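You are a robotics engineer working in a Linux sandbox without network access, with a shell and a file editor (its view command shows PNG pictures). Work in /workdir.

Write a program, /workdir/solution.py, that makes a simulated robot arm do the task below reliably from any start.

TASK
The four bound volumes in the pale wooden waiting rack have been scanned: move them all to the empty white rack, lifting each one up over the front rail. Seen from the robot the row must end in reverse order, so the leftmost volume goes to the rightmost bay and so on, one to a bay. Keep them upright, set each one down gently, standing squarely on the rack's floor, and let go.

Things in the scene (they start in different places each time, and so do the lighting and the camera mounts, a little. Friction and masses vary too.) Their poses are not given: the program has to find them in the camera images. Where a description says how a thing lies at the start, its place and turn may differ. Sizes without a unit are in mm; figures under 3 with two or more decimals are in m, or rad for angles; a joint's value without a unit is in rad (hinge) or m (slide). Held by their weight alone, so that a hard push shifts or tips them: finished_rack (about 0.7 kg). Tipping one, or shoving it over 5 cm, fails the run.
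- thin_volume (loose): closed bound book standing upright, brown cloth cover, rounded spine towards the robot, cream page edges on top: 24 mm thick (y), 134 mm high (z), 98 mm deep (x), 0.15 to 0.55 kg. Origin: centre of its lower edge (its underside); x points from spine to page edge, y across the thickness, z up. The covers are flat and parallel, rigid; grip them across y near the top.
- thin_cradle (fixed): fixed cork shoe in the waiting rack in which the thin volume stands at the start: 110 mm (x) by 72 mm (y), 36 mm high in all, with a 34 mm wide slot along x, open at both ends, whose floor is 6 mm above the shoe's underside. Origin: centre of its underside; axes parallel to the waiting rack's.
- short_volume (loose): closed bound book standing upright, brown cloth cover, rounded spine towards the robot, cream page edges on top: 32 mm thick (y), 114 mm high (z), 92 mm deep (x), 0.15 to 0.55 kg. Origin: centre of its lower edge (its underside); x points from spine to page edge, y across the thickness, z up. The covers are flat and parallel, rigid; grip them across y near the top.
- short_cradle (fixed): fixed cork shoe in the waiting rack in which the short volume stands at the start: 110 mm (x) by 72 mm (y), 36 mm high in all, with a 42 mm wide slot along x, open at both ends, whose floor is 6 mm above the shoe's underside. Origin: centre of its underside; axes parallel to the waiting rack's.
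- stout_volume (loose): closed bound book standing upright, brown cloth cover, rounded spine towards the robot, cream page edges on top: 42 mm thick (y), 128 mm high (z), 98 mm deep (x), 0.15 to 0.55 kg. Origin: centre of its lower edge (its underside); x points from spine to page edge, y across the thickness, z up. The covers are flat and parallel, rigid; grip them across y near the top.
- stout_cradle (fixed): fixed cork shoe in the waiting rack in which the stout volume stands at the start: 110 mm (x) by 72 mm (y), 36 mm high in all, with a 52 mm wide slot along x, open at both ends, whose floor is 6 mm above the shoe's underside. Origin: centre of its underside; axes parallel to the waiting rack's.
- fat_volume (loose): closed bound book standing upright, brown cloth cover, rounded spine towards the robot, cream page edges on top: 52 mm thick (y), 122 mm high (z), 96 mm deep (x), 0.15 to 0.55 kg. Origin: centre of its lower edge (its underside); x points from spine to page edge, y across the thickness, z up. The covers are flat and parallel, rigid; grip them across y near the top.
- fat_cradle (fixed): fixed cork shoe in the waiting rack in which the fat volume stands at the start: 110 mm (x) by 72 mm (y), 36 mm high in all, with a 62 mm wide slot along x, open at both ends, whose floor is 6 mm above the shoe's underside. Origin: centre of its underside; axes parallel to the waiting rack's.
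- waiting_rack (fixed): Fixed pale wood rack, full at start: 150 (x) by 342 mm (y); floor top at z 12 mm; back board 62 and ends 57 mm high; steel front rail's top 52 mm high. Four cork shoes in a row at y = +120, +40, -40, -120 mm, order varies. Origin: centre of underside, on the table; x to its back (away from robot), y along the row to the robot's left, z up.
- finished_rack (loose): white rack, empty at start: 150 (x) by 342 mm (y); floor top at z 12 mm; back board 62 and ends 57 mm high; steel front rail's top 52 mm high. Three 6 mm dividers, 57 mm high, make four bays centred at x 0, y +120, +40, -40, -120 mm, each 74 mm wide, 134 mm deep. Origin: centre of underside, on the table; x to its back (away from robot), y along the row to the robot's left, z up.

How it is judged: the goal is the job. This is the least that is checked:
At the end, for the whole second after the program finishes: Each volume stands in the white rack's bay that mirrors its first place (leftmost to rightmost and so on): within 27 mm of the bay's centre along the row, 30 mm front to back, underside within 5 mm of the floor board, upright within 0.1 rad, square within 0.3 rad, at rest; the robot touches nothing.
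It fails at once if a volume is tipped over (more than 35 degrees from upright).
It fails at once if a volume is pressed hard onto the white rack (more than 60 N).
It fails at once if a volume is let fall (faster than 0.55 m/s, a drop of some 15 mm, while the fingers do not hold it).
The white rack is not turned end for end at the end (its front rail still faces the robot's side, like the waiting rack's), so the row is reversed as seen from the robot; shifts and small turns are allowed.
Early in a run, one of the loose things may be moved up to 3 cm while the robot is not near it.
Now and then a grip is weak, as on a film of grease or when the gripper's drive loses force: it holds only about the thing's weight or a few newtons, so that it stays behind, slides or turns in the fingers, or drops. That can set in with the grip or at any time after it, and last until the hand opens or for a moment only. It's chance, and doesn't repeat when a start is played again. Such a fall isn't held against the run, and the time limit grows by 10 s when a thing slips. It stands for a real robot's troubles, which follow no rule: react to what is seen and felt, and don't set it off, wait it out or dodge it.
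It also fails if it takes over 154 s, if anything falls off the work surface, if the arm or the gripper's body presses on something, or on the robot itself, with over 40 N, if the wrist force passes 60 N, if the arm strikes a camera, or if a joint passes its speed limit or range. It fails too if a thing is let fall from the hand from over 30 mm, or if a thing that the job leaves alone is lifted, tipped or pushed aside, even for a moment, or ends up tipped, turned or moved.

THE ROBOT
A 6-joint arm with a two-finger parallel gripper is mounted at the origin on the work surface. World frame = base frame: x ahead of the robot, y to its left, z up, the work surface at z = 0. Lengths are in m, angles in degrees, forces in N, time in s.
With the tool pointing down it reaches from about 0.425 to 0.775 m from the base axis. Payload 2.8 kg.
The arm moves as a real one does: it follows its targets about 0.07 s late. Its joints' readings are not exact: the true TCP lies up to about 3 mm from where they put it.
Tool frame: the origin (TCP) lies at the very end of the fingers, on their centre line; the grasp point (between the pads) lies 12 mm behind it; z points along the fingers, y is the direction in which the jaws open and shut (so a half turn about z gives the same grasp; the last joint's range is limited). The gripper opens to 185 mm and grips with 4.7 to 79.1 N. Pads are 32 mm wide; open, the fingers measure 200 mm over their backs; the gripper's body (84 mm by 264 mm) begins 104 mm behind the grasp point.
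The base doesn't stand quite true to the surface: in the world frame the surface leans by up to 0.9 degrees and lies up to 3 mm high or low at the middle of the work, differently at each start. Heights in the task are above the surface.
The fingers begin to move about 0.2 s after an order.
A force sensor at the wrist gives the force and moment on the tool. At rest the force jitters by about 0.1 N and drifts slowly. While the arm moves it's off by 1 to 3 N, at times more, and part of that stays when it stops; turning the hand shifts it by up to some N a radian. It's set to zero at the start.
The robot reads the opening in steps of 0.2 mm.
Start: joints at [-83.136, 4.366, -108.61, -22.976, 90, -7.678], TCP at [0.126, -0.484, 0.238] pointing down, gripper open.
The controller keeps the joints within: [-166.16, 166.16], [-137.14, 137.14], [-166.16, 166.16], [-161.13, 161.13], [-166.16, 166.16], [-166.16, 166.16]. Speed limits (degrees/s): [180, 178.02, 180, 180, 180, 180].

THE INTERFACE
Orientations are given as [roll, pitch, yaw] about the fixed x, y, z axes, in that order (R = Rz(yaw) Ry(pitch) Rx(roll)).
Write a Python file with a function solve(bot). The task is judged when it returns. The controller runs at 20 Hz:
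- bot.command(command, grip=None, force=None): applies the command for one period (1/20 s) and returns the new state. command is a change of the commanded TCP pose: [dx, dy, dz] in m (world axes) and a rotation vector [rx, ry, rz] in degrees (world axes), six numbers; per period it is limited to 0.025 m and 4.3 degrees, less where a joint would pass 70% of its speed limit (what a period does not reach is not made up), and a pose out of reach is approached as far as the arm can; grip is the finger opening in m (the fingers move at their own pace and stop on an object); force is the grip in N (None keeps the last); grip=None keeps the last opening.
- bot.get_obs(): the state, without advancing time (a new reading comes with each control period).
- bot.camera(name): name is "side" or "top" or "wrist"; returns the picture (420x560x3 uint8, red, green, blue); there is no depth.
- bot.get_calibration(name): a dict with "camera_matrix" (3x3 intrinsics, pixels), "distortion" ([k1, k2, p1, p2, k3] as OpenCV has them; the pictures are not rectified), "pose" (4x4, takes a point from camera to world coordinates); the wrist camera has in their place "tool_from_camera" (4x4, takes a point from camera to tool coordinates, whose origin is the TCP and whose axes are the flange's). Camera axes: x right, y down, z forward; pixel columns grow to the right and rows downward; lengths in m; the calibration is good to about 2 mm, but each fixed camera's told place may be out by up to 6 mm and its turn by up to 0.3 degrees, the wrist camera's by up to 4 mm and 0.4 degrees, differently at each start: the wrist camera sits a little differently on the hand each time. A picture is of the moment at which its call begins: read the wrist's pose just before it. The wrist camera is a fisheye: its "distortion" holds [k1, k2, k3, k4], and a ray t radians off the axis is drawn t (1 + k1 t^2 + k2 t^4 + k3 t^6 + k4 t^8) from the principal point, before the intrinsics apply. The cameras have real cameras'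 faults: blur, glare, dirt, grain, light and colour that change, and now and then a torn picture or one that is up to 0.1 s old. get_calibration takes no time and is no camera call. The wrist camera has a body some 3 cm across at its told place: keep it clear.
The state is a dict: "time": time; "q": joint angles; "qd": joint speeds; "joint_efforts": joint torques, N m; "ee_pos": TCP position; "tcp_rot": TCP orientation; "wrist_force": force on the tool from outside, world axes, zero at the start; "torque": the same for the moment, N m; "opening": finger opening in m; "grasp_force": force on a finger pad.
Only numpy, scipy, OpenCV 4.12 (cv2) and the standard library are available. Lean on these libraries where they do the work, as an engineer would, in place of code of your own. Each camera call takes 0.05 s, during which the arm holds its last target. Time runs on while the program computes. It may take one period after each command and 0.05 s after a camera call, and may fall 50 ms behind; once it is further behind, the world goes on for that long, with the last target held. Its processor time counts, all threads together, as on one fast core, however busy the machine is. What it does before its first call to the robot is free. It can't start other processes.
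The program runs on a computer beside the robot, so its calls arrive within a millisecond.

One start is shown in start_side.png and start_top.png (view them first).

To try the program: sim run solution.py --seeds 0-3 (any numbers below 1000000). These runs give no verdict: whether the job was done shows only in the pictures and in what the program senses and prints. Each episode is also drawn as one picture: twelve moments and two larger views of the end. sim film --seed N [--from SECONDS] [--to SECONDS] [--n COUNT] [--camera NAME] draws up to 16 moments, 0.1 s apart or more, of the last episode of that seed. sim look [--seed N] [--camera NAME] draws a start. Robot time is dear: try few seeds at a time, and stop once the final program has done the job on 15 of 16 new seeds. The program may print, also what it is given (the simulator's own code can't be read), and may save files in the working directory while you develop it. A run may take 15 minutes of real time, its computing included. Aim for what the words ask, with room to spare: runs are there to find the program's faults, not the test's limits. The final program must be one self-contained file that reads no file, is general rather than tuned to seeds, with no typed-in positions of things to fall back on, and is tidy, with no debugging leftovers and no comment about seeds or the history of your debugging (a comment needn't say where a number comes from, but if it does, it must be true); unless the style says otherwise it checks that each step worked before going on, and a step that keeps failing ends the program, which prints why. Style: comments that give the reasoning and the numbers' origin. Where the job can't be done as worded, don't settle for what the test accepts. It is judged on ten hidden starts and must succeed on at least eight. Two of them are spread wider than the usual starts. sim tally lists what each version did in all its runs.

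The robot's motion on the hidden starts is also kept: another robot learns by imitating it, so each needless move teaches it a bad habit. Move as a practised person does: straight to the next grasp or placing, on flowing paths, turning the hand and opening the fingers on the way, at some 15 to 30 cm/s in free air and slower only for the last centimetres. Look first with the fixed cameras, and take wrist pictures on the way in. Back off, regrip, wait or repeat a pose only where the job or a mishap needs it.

View /workdir/start_side.png

View /workdir/start_top.png

```bash
cd /workdir; ls -la; sim --help; sim run --help; sim look --help; sim film --help; nproc; python3 -c "import scipy,numpy,cv2;print(scipy.__version__,numpy.__version__,cv2.__version__)"
```

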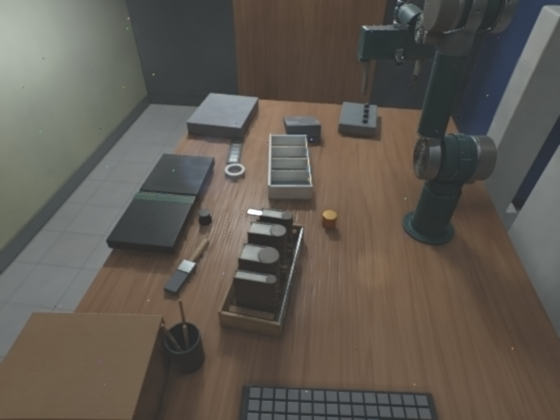

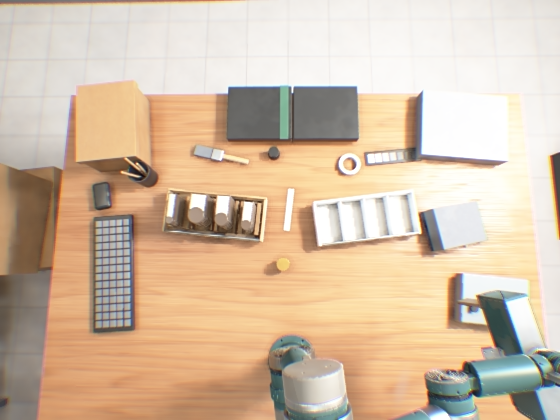

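```text
total 456
drwxr-xr-x  3 agent agent   4096 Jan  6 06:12 .
drwxr-xr-x 23 root  root    4096 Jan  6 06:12 ..
drwxr-xr-x  2 agent agent   4096 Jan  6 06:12 pics
-rw-r--r--  1 agent agent 227903 Jan  1  1970 start_side.png
-rw-r--r--  1 agent agent 223034 Jan  1  1970 start_top.png
usage: sim [-h] {run,look,film,tally} ...

positional arguments:
  {run,look,film,tally}

options:
  -h, --help            show this help message and exit
usage: sim run [-h] [--seeds SEEDS] [--film] program

positional arguments:
  program

options:
  -h, --help     show this help message and exit
  --seeds SEEDS
  --film
usage: sim look [-h] [--seed SEED] [--camera CAMERA]

options:
  -h, --help       show this help message and exit
  --seed SEED
  --camera CAMERA
usage: sim film [-h] [--seed SEED] [--from START] [--to STOP] [--n N]
                [--camera CAMERA]

options:
  -h, --help       show this help message and exit
  --seed SEED
  --from START
  --to STOP
  --n N
  --camera CAMERA
4
1.16.1 2.3.5 4.12.0
```

```bash
cd /workdir; for s in 0 1 2 3; do sim look --seed $s --camera top; done; sim look --seed 0 --camera wrist; sim look --seed 0; ls -la pics; sim tally
```

```text
picture: /workdir/pics/look_1.png
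picture: /workdir/pics/look_2.png
picture: /workdir/pics/look_3.png
picture: /workdir/pics/look_4.png
picture: /workdir/pics/look_5.png
picture: /workdir/pics/look_6.png
total 1792
drwxr-xr-x 2 agent agent   4096 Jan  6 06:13 .
drwxr-xr-x 3 agent agent   4096 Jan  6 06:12 ..
-rw-r--r-- 1 agent agent 230443 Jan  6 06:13 look_1.png
-rw-r--r-- 1 agent agent 248232 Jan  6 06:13 look_2.png
-rw-r--r-- 1 agent agent 399488 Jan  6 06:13 look_3.png
-rw-r--r-- 1 agent agent 297073 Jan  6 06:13 look_4.png
-rw-r--r-- 1 agent agent 386480 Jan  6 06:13 look_5.png
-rw-r--r-- 1 agent agent 250726 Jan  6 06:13 look_6.png
no runs yet
```

```bash
cd /workdir; python3 -c "
import cv2,numpy as np
I=[cv2.imread(f'pics/look_{i}.png') for i in range(1,7)]
print([i.shape for i in I])
cv2.imwrite('m.png',np.vstack([np.hstack(I[:3]),np.hstack(I[3:])]))"
```

View /workdir/m.png

```text
[(420, 560, 3), (420, 560, 3), (420, 560, 3), (420, 560, 3), (420, 560, 3), (420, 560, 3)]
```

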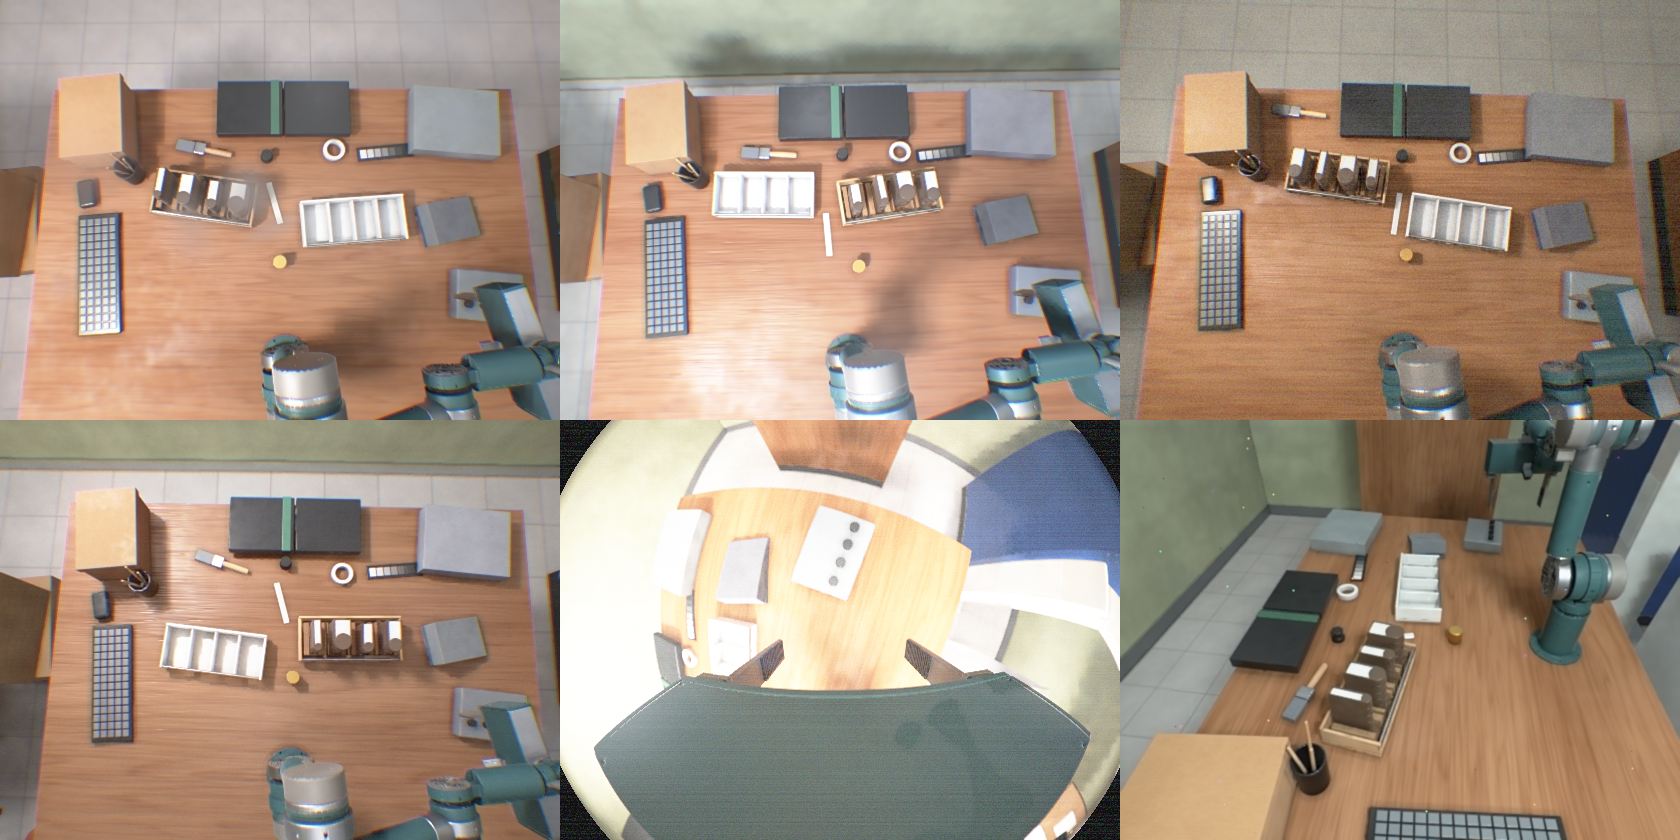

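```bash
cd /workdir; mkdir -p data; cat > probe.py <<'E'
import numpy as np, pickle, time, os
def solve(bot):
    np.set_printoptions(precision=4,suppress=True)
    o=bot.get_obs(); print(o)
    d={'obs':o}
    for n in ['top','side','wrist']:
        c=bot.get_calibration(n); print(n,c); d[n+'_cal']=c
        d[n]=[bot.camera(n) for _ in range(3)]
    k=len([f for f in os.listdir('/workdir/data') if f.startswith('p')])
    pickle.dump(d,open(f'/workdir/data/p{k}.pkl','wb'))
    print(k,bot.get_obs())
E
sim run probe.py --seeds 0; ls data pics
```

```text
seed 0: ran (1.75 s)
  peaks (forces smoothed over 0.04 s; joint_speed as a share of its limit): {'wrist_N': 0.16, 'joint_speed': 0.0}
  printed:
    {'time': 0.0, 'q': array([ -83.1366,    4.3968, -108.6577,  -22.9454,   90.0002,   -7.6791]), 'qd': array([ 0.0301, -0.0116, -0.0437, -0.0257, -0.0539,  0.0015]), 'joint_efforts': array([ -0.0251, -27.3244,  23.8192,  -5.4523,  -0.007 ,   0.0162]), 'ee_pos': array([ 0.1255, -0.4835,  0.2377]), 'tcp_rot': array([-179.9852,    0.108 ,  -75.4575]), 'wrist_force': array([0., 0., 0.]), 'torque': array([-0.0001, -0.0009,  0.0005]), 'grasp_force': 0.0, 'opening': 0.18456899999999998}
    top {'camera_matrix': array([[344.4525,   0.    , 272.1237],
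           [  0.    , 343.56  , 211.4688],
           [  0.    ,   0.    ,   1.    ]]), 'distortion': array([-0.0514,  0.0538, -0.0002,  0.0007, -0.0175]), 'pose': array([[-0.0073, -0.9871,  0.1602,  0.3012],
           [-1.    ,  0.0083,  0.0052,  0.0347],
           [-0.0065, -0.1602, -0.9871,  1.1742],
           [ 0.    ,  0.    ,  0.    ,  1.    ]])}
    side {'camera_matrix': array([[372.645,   0.   , 279.5  ],
           [  0.   , 372.645, 209.5  ],
           [  0.   ,   0.   ,   1.   ]]), 'distortion': array([-0.05,  0.06,  0.  ,  0.  ,  0.  ]), 'pose': array([[-0.992 , -0.0955,  0.082 ,  0.3913],
           [-0.125 ,  0.6695, -0.7322,  0.8795],
           [ 0.0151, -0.7366, -0.6761,  0.8176],
           [ 0.    ,  0.    ,  0.    ,  1.    ]])}
    wrist {'camera_matrix': array([[151.3458,   0.    , 279.5   ],
           [  0.    , 151.3458, 209.5   ],
           [  0.    ,   0.    ,   1.    ]]), 'distortion': array([ 0.1158, -0.0274,  0.    ,  0.    ]), 'tool_from_camera': array([[ 0.0011, -0.9707, -0.2401,  0.0781],
           [ 1.    ,  0.0012, -0.0003, -0.0076],
           [ 0.0006, -0.2401,  0.9707, -0.2098],
           [ 0.    ,  0.    ,  0.    ,  1.    ]])}
    0 {'time': 0.45, 'q': array([ -83.1363,    4.3968, -108.6205,  -22.9462,   90.0004,   -7.6775]), 'qd': array([ 0.0648,  0.0118,  0.4279, -0.0794, -0.0134, -0.0453]), 'joint_efforts': array([ -0.0389, -30.6242,  24.5486,  -5.3694,   0.0285,  -0.0249]), 'ee_pos': array([ 0.1255, -0.4838,  0.238 ]), 'tcp_rot': array([-179.9901,    0.0704,  -75.4588]), 'wrist_force': array([ 0.1022, -0.0995,  0.1908]), 'torque': array([ 0.0039,  0.0044, -0.0059]), 'grasp_force': 0.0, 'opening': 0.18456899999999998}
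1 run
data:
p0.pkl

pics:
look_1.png
look_2.png
look_3.png
look_4.png
look_5.png
look_6.png
```

```bash
cd /workdir; python3 -c "
import cv2,numpy as np
I=[cv2.imread(f'pics/look_{i}.png')[130:280,140:430] for i in range(1,5)]
I=[cv2.resize(i,None,fx=3,fy=3,interpolation=cv2.INTER_CUBIC) for i in I]
cv2.imwrite('m.png',np.vstack([np.hstack(I[:2]),np.hstack(I[2:])]))"
cat > probe2.py <<'E'
import numpy as np, pickle, os
from scipy.spatial.transform import Rotation as R
def solve(bot):
    o=bot.get_obs(); d={'shots':[]}
    for n in ['top','side','wrist']: d[n+'_cal']=bot.get_calibration(n)
    def shot(n):
        o=bot.get_obs(); d['shots'].append((n,o,bot.camera(n)))
    for n in ['top','top','side','wrist']: shot(n)
    p=o['ee_pos'].copy(); r=R.from_euler('xyz',o['tcp_rot'],degrees=True)
    def go(P,yaw,T,g=None):
        nonlocal p,r
        r1=R.from_euler('xyz',[180,0,yaw],degrees=True); rv=(r1*r.inv()).as_rotvec(degrees=True)
        n=int(T*20); s=np.linspace(0,1,n+1); s=s**3*(10-15*s+6*s*s)
        for a in np.diff(s):
            o=bot.command(list((np.array(P)-p)*a)+list(rv*a),grip=g)
        p=np.array(P); r=r1
        for _ in range(4): o=bot.command([0]*6)
        print(P,o['ee_pos'].round(4),o['tcp_rot'].round(2),o['q'].round(1),o['wrist_force'].round(2),o['opening'])
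        shot('wrist')
    go([0.5,-0.22,0.25],0,2.2,0.07)
    go([0.5,-0.22,0.19],0,0.7)
    go([0.5,0.0,0.22],0,1.2)
    go([0.5,0.22,0.25],0,1.2)
    go([0.5,0.22,0.19],0,0.7); shot('top'); shot('side')
    k=len([f for f in os.listdir('/workdir/data') if f.startswith('q')])
    pickle.dump(d,open(f'/workdir/data/q{k}.pkl','wb'))
E
sim run probe2.py --seeds 1-2
```

View /workdir/m.png

```text
seed 1: ran (8.85 s)
  peaks (forces smoothed over 0.04 s; joint_speed as a share of its limit): {'wrist_N': 1.75, 'joint_speed': 0.27}
  printed:
    [0.5, -0.22, 0.25] [ 0.4998 -0.2206  0.251 ] [ 1.7996e+02 -1.2000e-01 -1.0000e-02] [-30.9  10.6 -98.5 -19.3  90.  -30.8] [ 0.53  2.35 -0.26] 0.069938
    [0.5, -0.22, 0.19] [ 0.5006 -0.221   0.191 ] [ 1.7998e+02 -1.2000e-01 -1.0000e-02] [ -30.9   14.9 -106.6  -31.6   90.   -30.8] [0.8  2.51 0.08] 0.069938
    [0.5, 0.0, 0.22] [4.998e-01 4.000e-04 2.205e-01] [-1.7998e+02 -1.1000e-01  9.0000e-02] [  -7.7    5.6 -111.5  -27.1   90.    -7.7] [0.51 1.83 0.17] 0.069938
    [0.5, 0.22, 0.25] [0.5    0.2196 0.2514] [-1.7997e+02 -1.6000e-01 -0.0000e+00] [ 16.7  10.6 -98.6 -19.3  90.   16.7] [0.44 2.14 0.  ] 0.069938
    [0.5, 0.22, 0.19] [0.5006 0.2197 0.1909] [ 1.7999e+02 -1.1000e-01 -0.0000e+00] [  16.7   14.9 -106.7  -31.6   90.    16.7] [0.6  2.03 0.15] 0.069938
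seed 2: ran (8.85 s)
  peaks (forces smoothed over 0.04 s; joint_speed as a share of its limit): {'wrist_N': 1.76, 'joint_speed': 0.27}
  printed:
    [0.5, -0.22, 0.25] [ 0.4998 -0.2206  0.251 ] [ 1.7996e+02 -1.2000e-01 -1.0000e-02] [-30.9  10.6 -98.5 -19.3  90.  -30.8] [-0.09  0.53  0.12] 0.069938
    [0.5, -0.22, 0.19] [ 0.5006 -0.221   0.191 ] [ 1.7997e+02 -1.2000e-01 -1.0000e-02] [ -30.9   14.9 -106.6  -31.6   90.   -30.8] [0.08 0.47 0.18] 0.069938
    [0.5, 0.0, 0.22] [4.997e-01 4.000e-04 2.204e-01] [-1.7998e+02 -1.0000e-01  9.0000e-02] [  -7.7    5.6 -111.5  -27.1   90.    -7.7] [-0.09  0.67 -0.2 ] 0.069938
    [0.5, 0.22, 0.25] [0.5    0.2196 0.2514] [-1.7997e+02 -1.6000e-01 -0.0000e+00] [ 16.7  10.6 -98.6 -19.3  90.   16.7] [0.02 0.29 0.12] 0.069938
    [0.5, 0.22, 0.19] [0.5006 0.2197 0.1909] [ 1.7999e+02 -1.0000e-01 -0.0000e+00] [  16.7   14.9 -106.7  -31.6   90.    16.7] [-0.41  0.71  0.16] 0.069938
seed 1 drawn, picture: /workdir/pics/film_3_1.png
seed 2 drawn, picture: /workdir/pics/film_3_2.png
2 run
```

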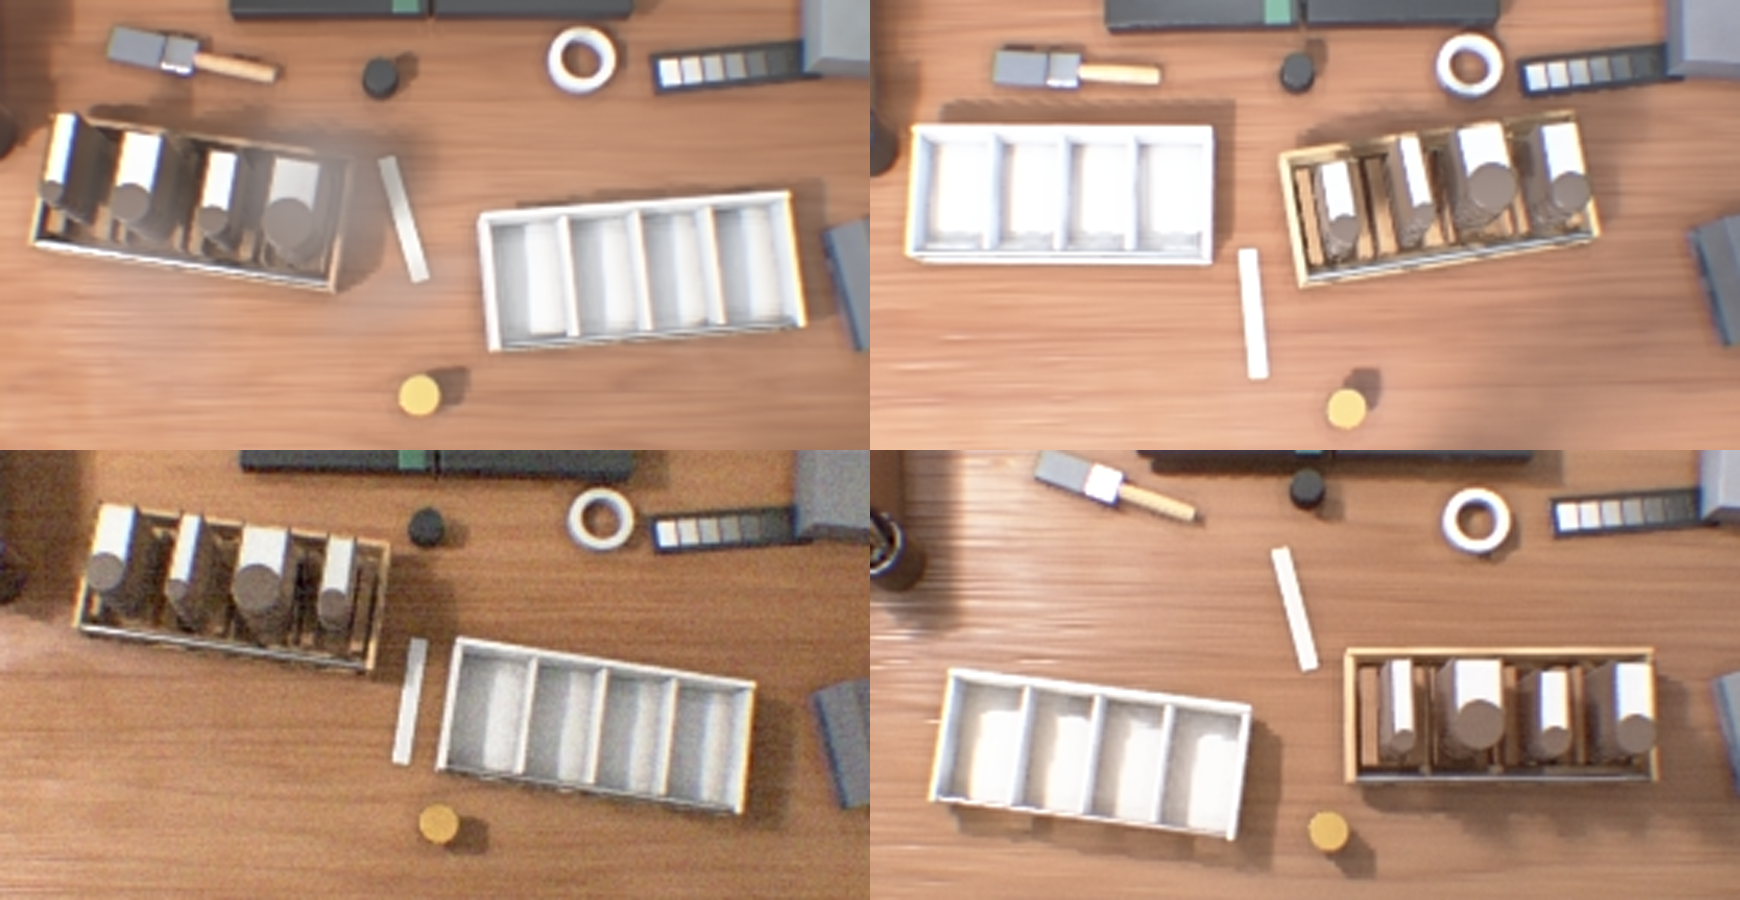

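```bash
cd /workdir; python3 -c "
import cv2,numpy as np,pickle
rows=[]
for k in range(2):
    d=pickle.load(open(f'data/q{k}.pkl','rb'))
    W=[s[2][:,:,::-1] for s in d['shots'] if s[0]=='wrist'][1:]
    W=[cv2.resize(w[80:290,130:430],None,fx=3,fy=3,interpolation=cv2.INTER_CUBIC) for w in W]
    cv2.imwrite(f'w{k}.png',np.vstack([np.hstack([W[0],W[1]]),np.hstack([W[3],W[4]])]))
    print(d['wrist_cal'],d['top_cal'])
"
```

View /workdir/w0.png

View /workdir/w1.png

View /workdir/pics/film_3_1.png

```text
{'camera_matrix': array([[151.34583333,   0.        , 279.5       ],
       [  0.        , 151.34583333, 209.5       ],
       [  0.        ,   0.        ,   1.        ]]), 'distortion': array([ 0.1158, -0.0274,  0.    ,  0.    ]), 'tool_from_camera': array([[ 1.06113135e-03, -9.70742942e-01, -2.40118753e-01,
         7.81404944e-02],
       [ 9.99999282e-01,  1.16392686e-03, -2.86288349e-04,
        -7.58283143e-03],
       [ 5.57393060e-04, -2.40118276e-01,  9.70743479e-01,
        -2.09825286e-01],
       [ 0.00000000e+00,  0.00000000e+00,  0.00000000e+00,
         1.00000000e+00]])} {'camera_matrix': array([[344.4525 ,   0.     , 272.12375],
       [  0.     , 343.56   , 211.46875],
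       [  0.     ,   0.     ,   1.     ]]), 'distortion': array([-0.05142,  0.05377, -0.00019,  0.00067, -0.01749]), 'pose': array([[-0.02027568, -0.98758088,  0.15579763,  0.29735622],
       [-0.99979265,  0.02032168, -0.0012977 ,  0.05576542],
       [-0.00188449, -0.15579163, -0.98778814,  1.19546935],
       [ 0.        ,  0.        ,  0.        ,  1.        ]])}
{'camera_matrix': array([[151.34583333,   0.        , 279.5       ],
       [  0.        , 151.34583333, 209.5       ],
       [  0.        ,   0.        ,   1.        ]]), 'distortion': array([ 0.1158, -0.0274,  0.    ,  0.    ]), 'tool_from_camera': array([[ 1.06113135e-03, -9.70742942e-01, -2.40118753e-01,
         7.81348923e-02],
       [ 9.99999282e-01,  1.16392686e-03, -2.86288349e-04,
        -7.58263637e-03],
       [ 5.57393060e-04, -2.40118276e-01,  9.70743479e-01,
        -2.09830550e-01],
       [ 0.00000000e+00,  0.00000000e+00,  0.00000000e+00,
         1.00000000e+00]])} {'camera_matrix': array([[344.4525 ,   0.     , 272.12375],
       [  0.     , 343.56   , 211.46875],
       [  0.     ,   0.     ,   1.     ]]), 'distortion': array([-0.05142,  0.05377, -0.00019,  0.00067, -0.01749]), 'pose': array([[ 0.01195291, -0.98599982,  0.16631741,  0.29061698],
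       [-0.99978292, -0.0146234 , -0.01484121,  0.05877297],
       [ 0.01706555, -0.16610391, -0.98596058,  1.19920353],
       [ 0.        ,  0.        ,  0.        ,  1.        ]])}
```

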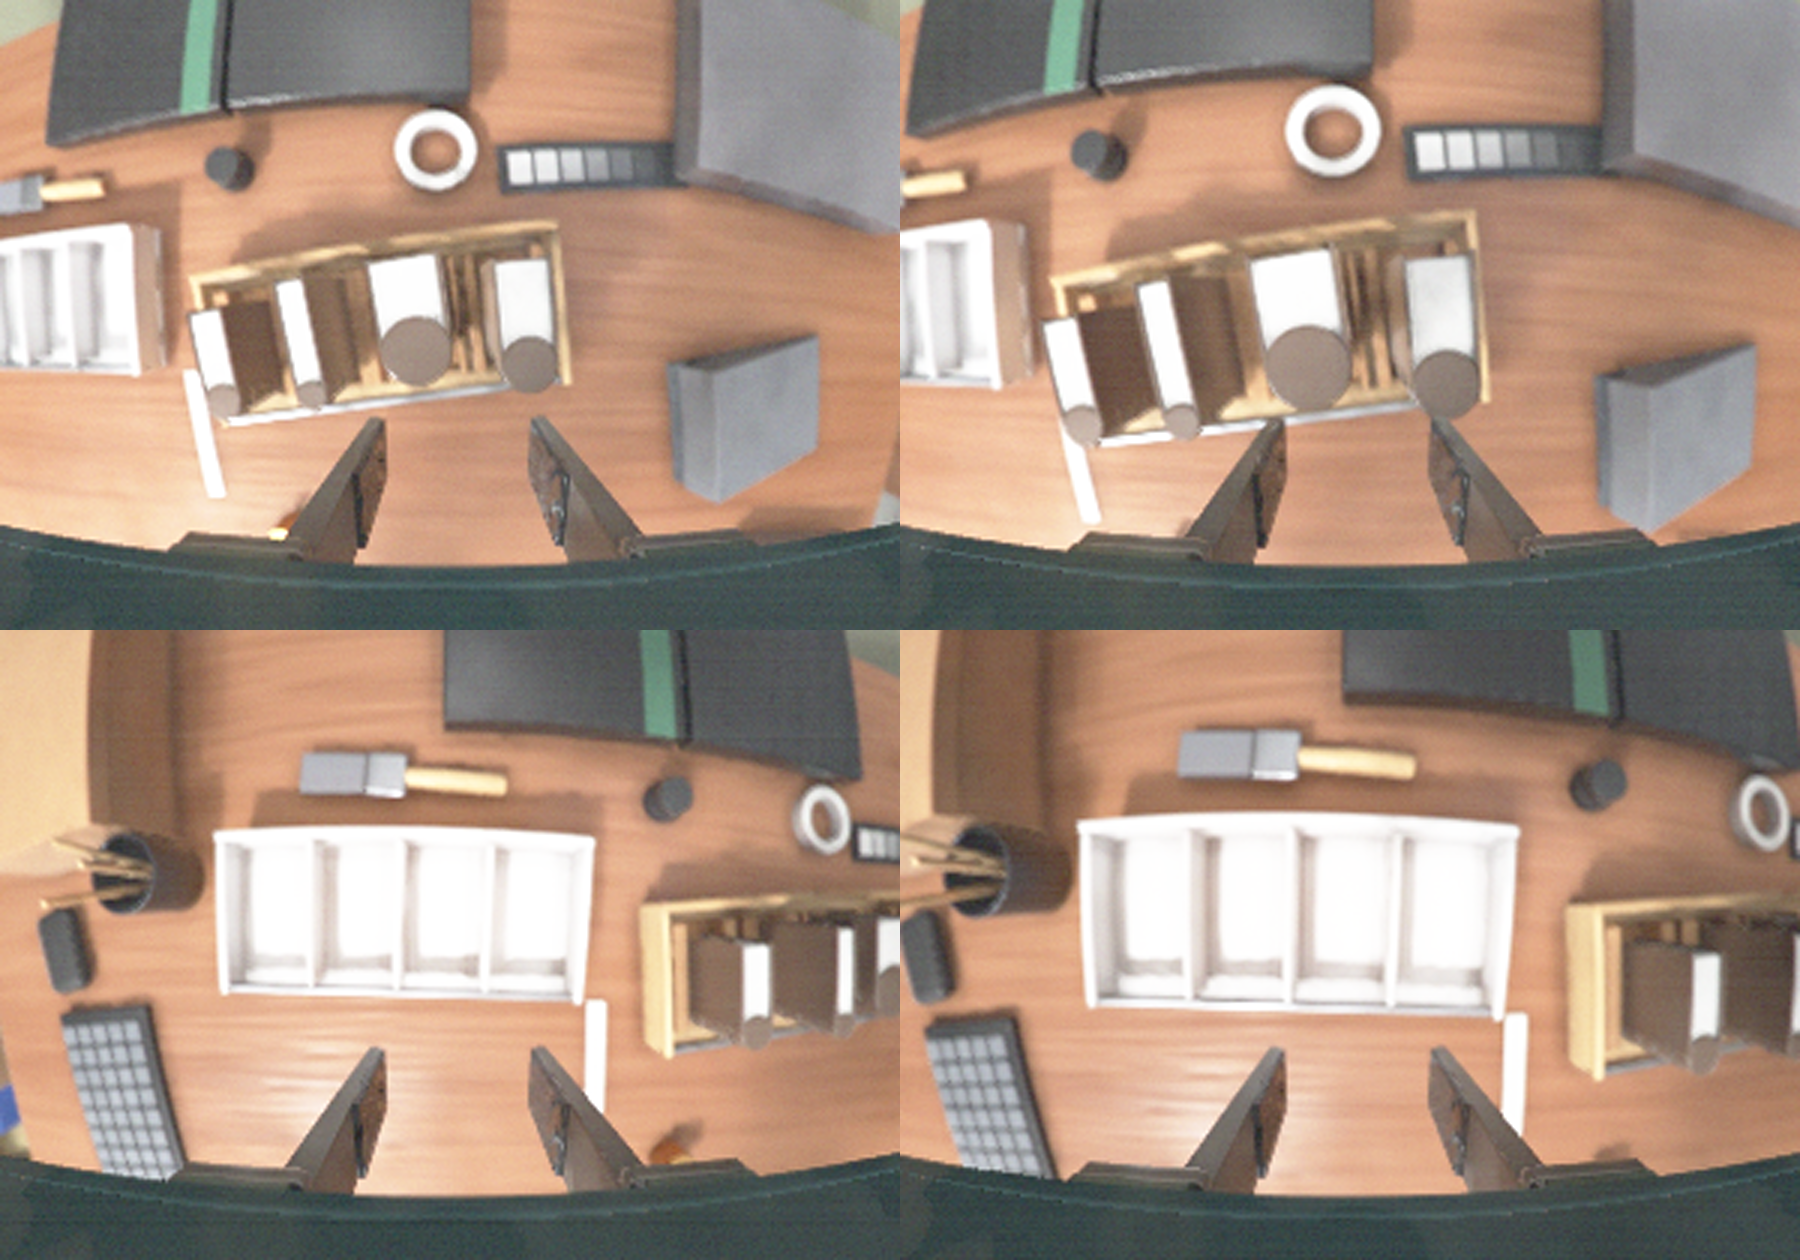

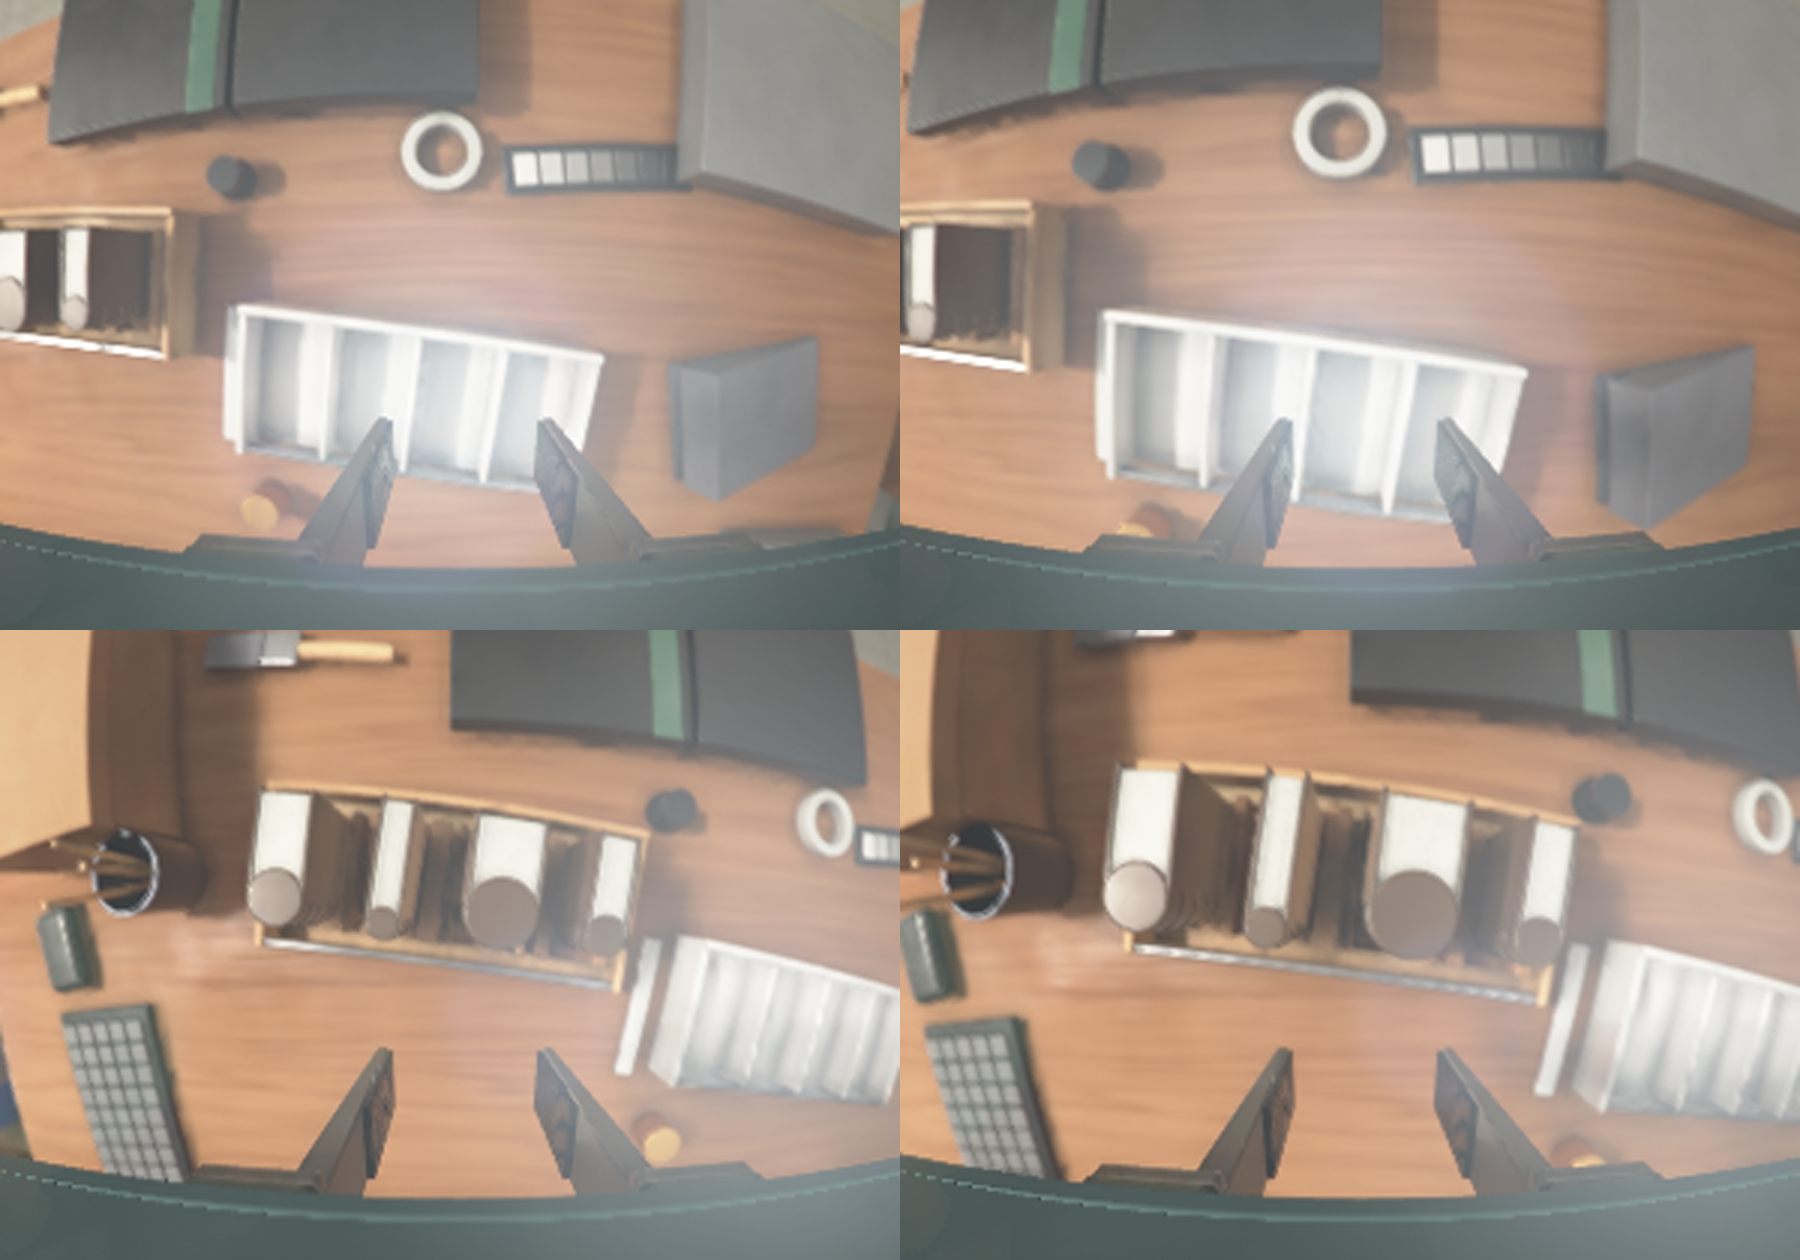

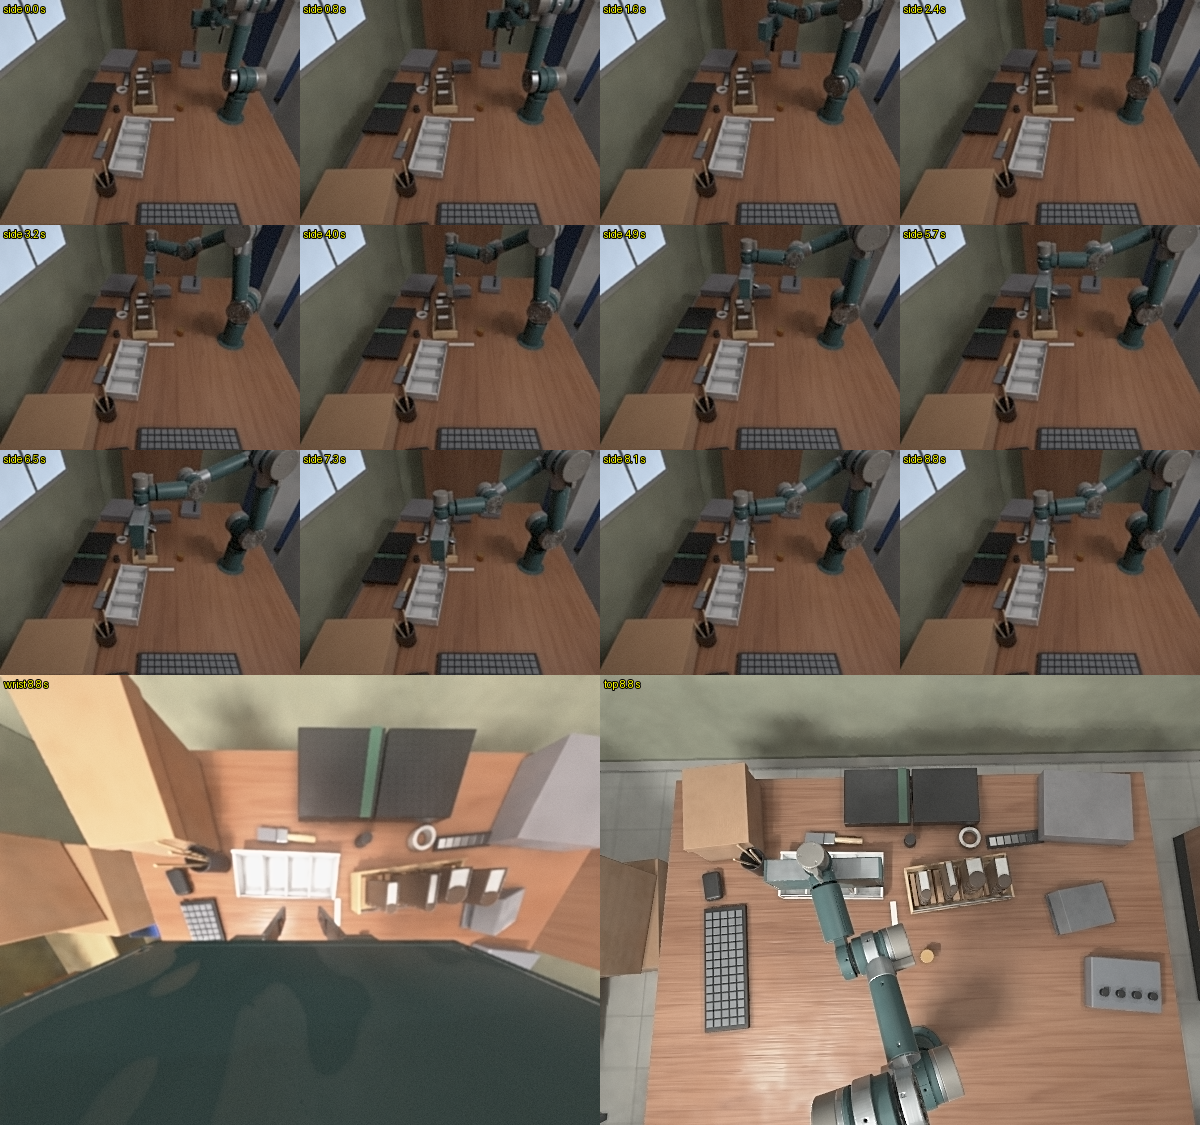

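```bash
cd /workdir; cat > rect.py <<'E'
import cv2,numpy as np,pickle
from scipy.spatial.transform import Rotation as R
def T(o):
    M=np.eye(4);M[:3,:3]=R.from_euler('xyz',o['tcp_rot'],degrees=True).as_matrix();M[:3,3]=o['ee_pos'];return M
def proj(c,M,P):
    W=np.linalg.inv(M@c['tool_from_camera']);Q=P@W[:3,:3].T+W[:3,3]
    return cv2.fisheye.projectPoints(Q.reshape(-1,1,3),np.zeros(3),np.zeros(3),c['camera_matrix'],c['distortion'])[0].reshape(P.shape[:-1]+(2,))
out=[]
for k,i,z,cx,cy in [(0,1,.14,.57,-.21),(1,4,.14,.62,.22),(0,4,.057,.59,.27),(1,1,.057,.48,-.2)]:
    d=pickle.load(open(f'data/q{k}.pkl','rb'))
    s=[s for s in d['shots'] if s[0]=='wrist'][1:][i]
    X,Y=np.meshgrid(cx+.11-np.arange(440)*.0005,cy+.22-np.arange(880)*.0005,indexing='ij')
    uv=proj(d['wrist_cal'],T(s[1]),np.dstack([X,Y,X*0+z])).astype(np.float32)
    out.append(cv2.remap(s[2][:,:,::-1],uv,None,cv2.INTER_CUBIC))
f=[]
for k in range(2):
    d=pickle.load(open(f'data/q{k}.pkl','rb'))
    s=[s for s in d['shots'] if s[0]=='wrist'][0]
    im=cv2.resize(s[2][190:300,170:390,::-1],None,fx=4,fy=4,interpolation=cv2.INTER_CUBIC)
    o=s[1]['opening']
    P=np.array([[x,sg*(o/2+t),z] for x in(-.016,.016) for sg in(-1,1) for t in (0,.0075) for z in np.arange(0,-.1,-.012)])
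    for u in proj(d['wrist_cal'],np.eye(4),P): cv2.circle(im,tuple(((u-[170,190]+.5)*4).astype(int)),1,(0,0,255),-1)
    f.append(im)
cv2.imwrite('m.png',np.vstack([np.hstack(out[:2]),np.hstack(out[2:]),np.hstack(f)]))
E
python3 rect.py; for s in $(seq 4 27); do sim look --seed $s --camera top; done | tail -1
```

View /workdir/m.png

```text
picture: /workdir/pics/look_30.png
```

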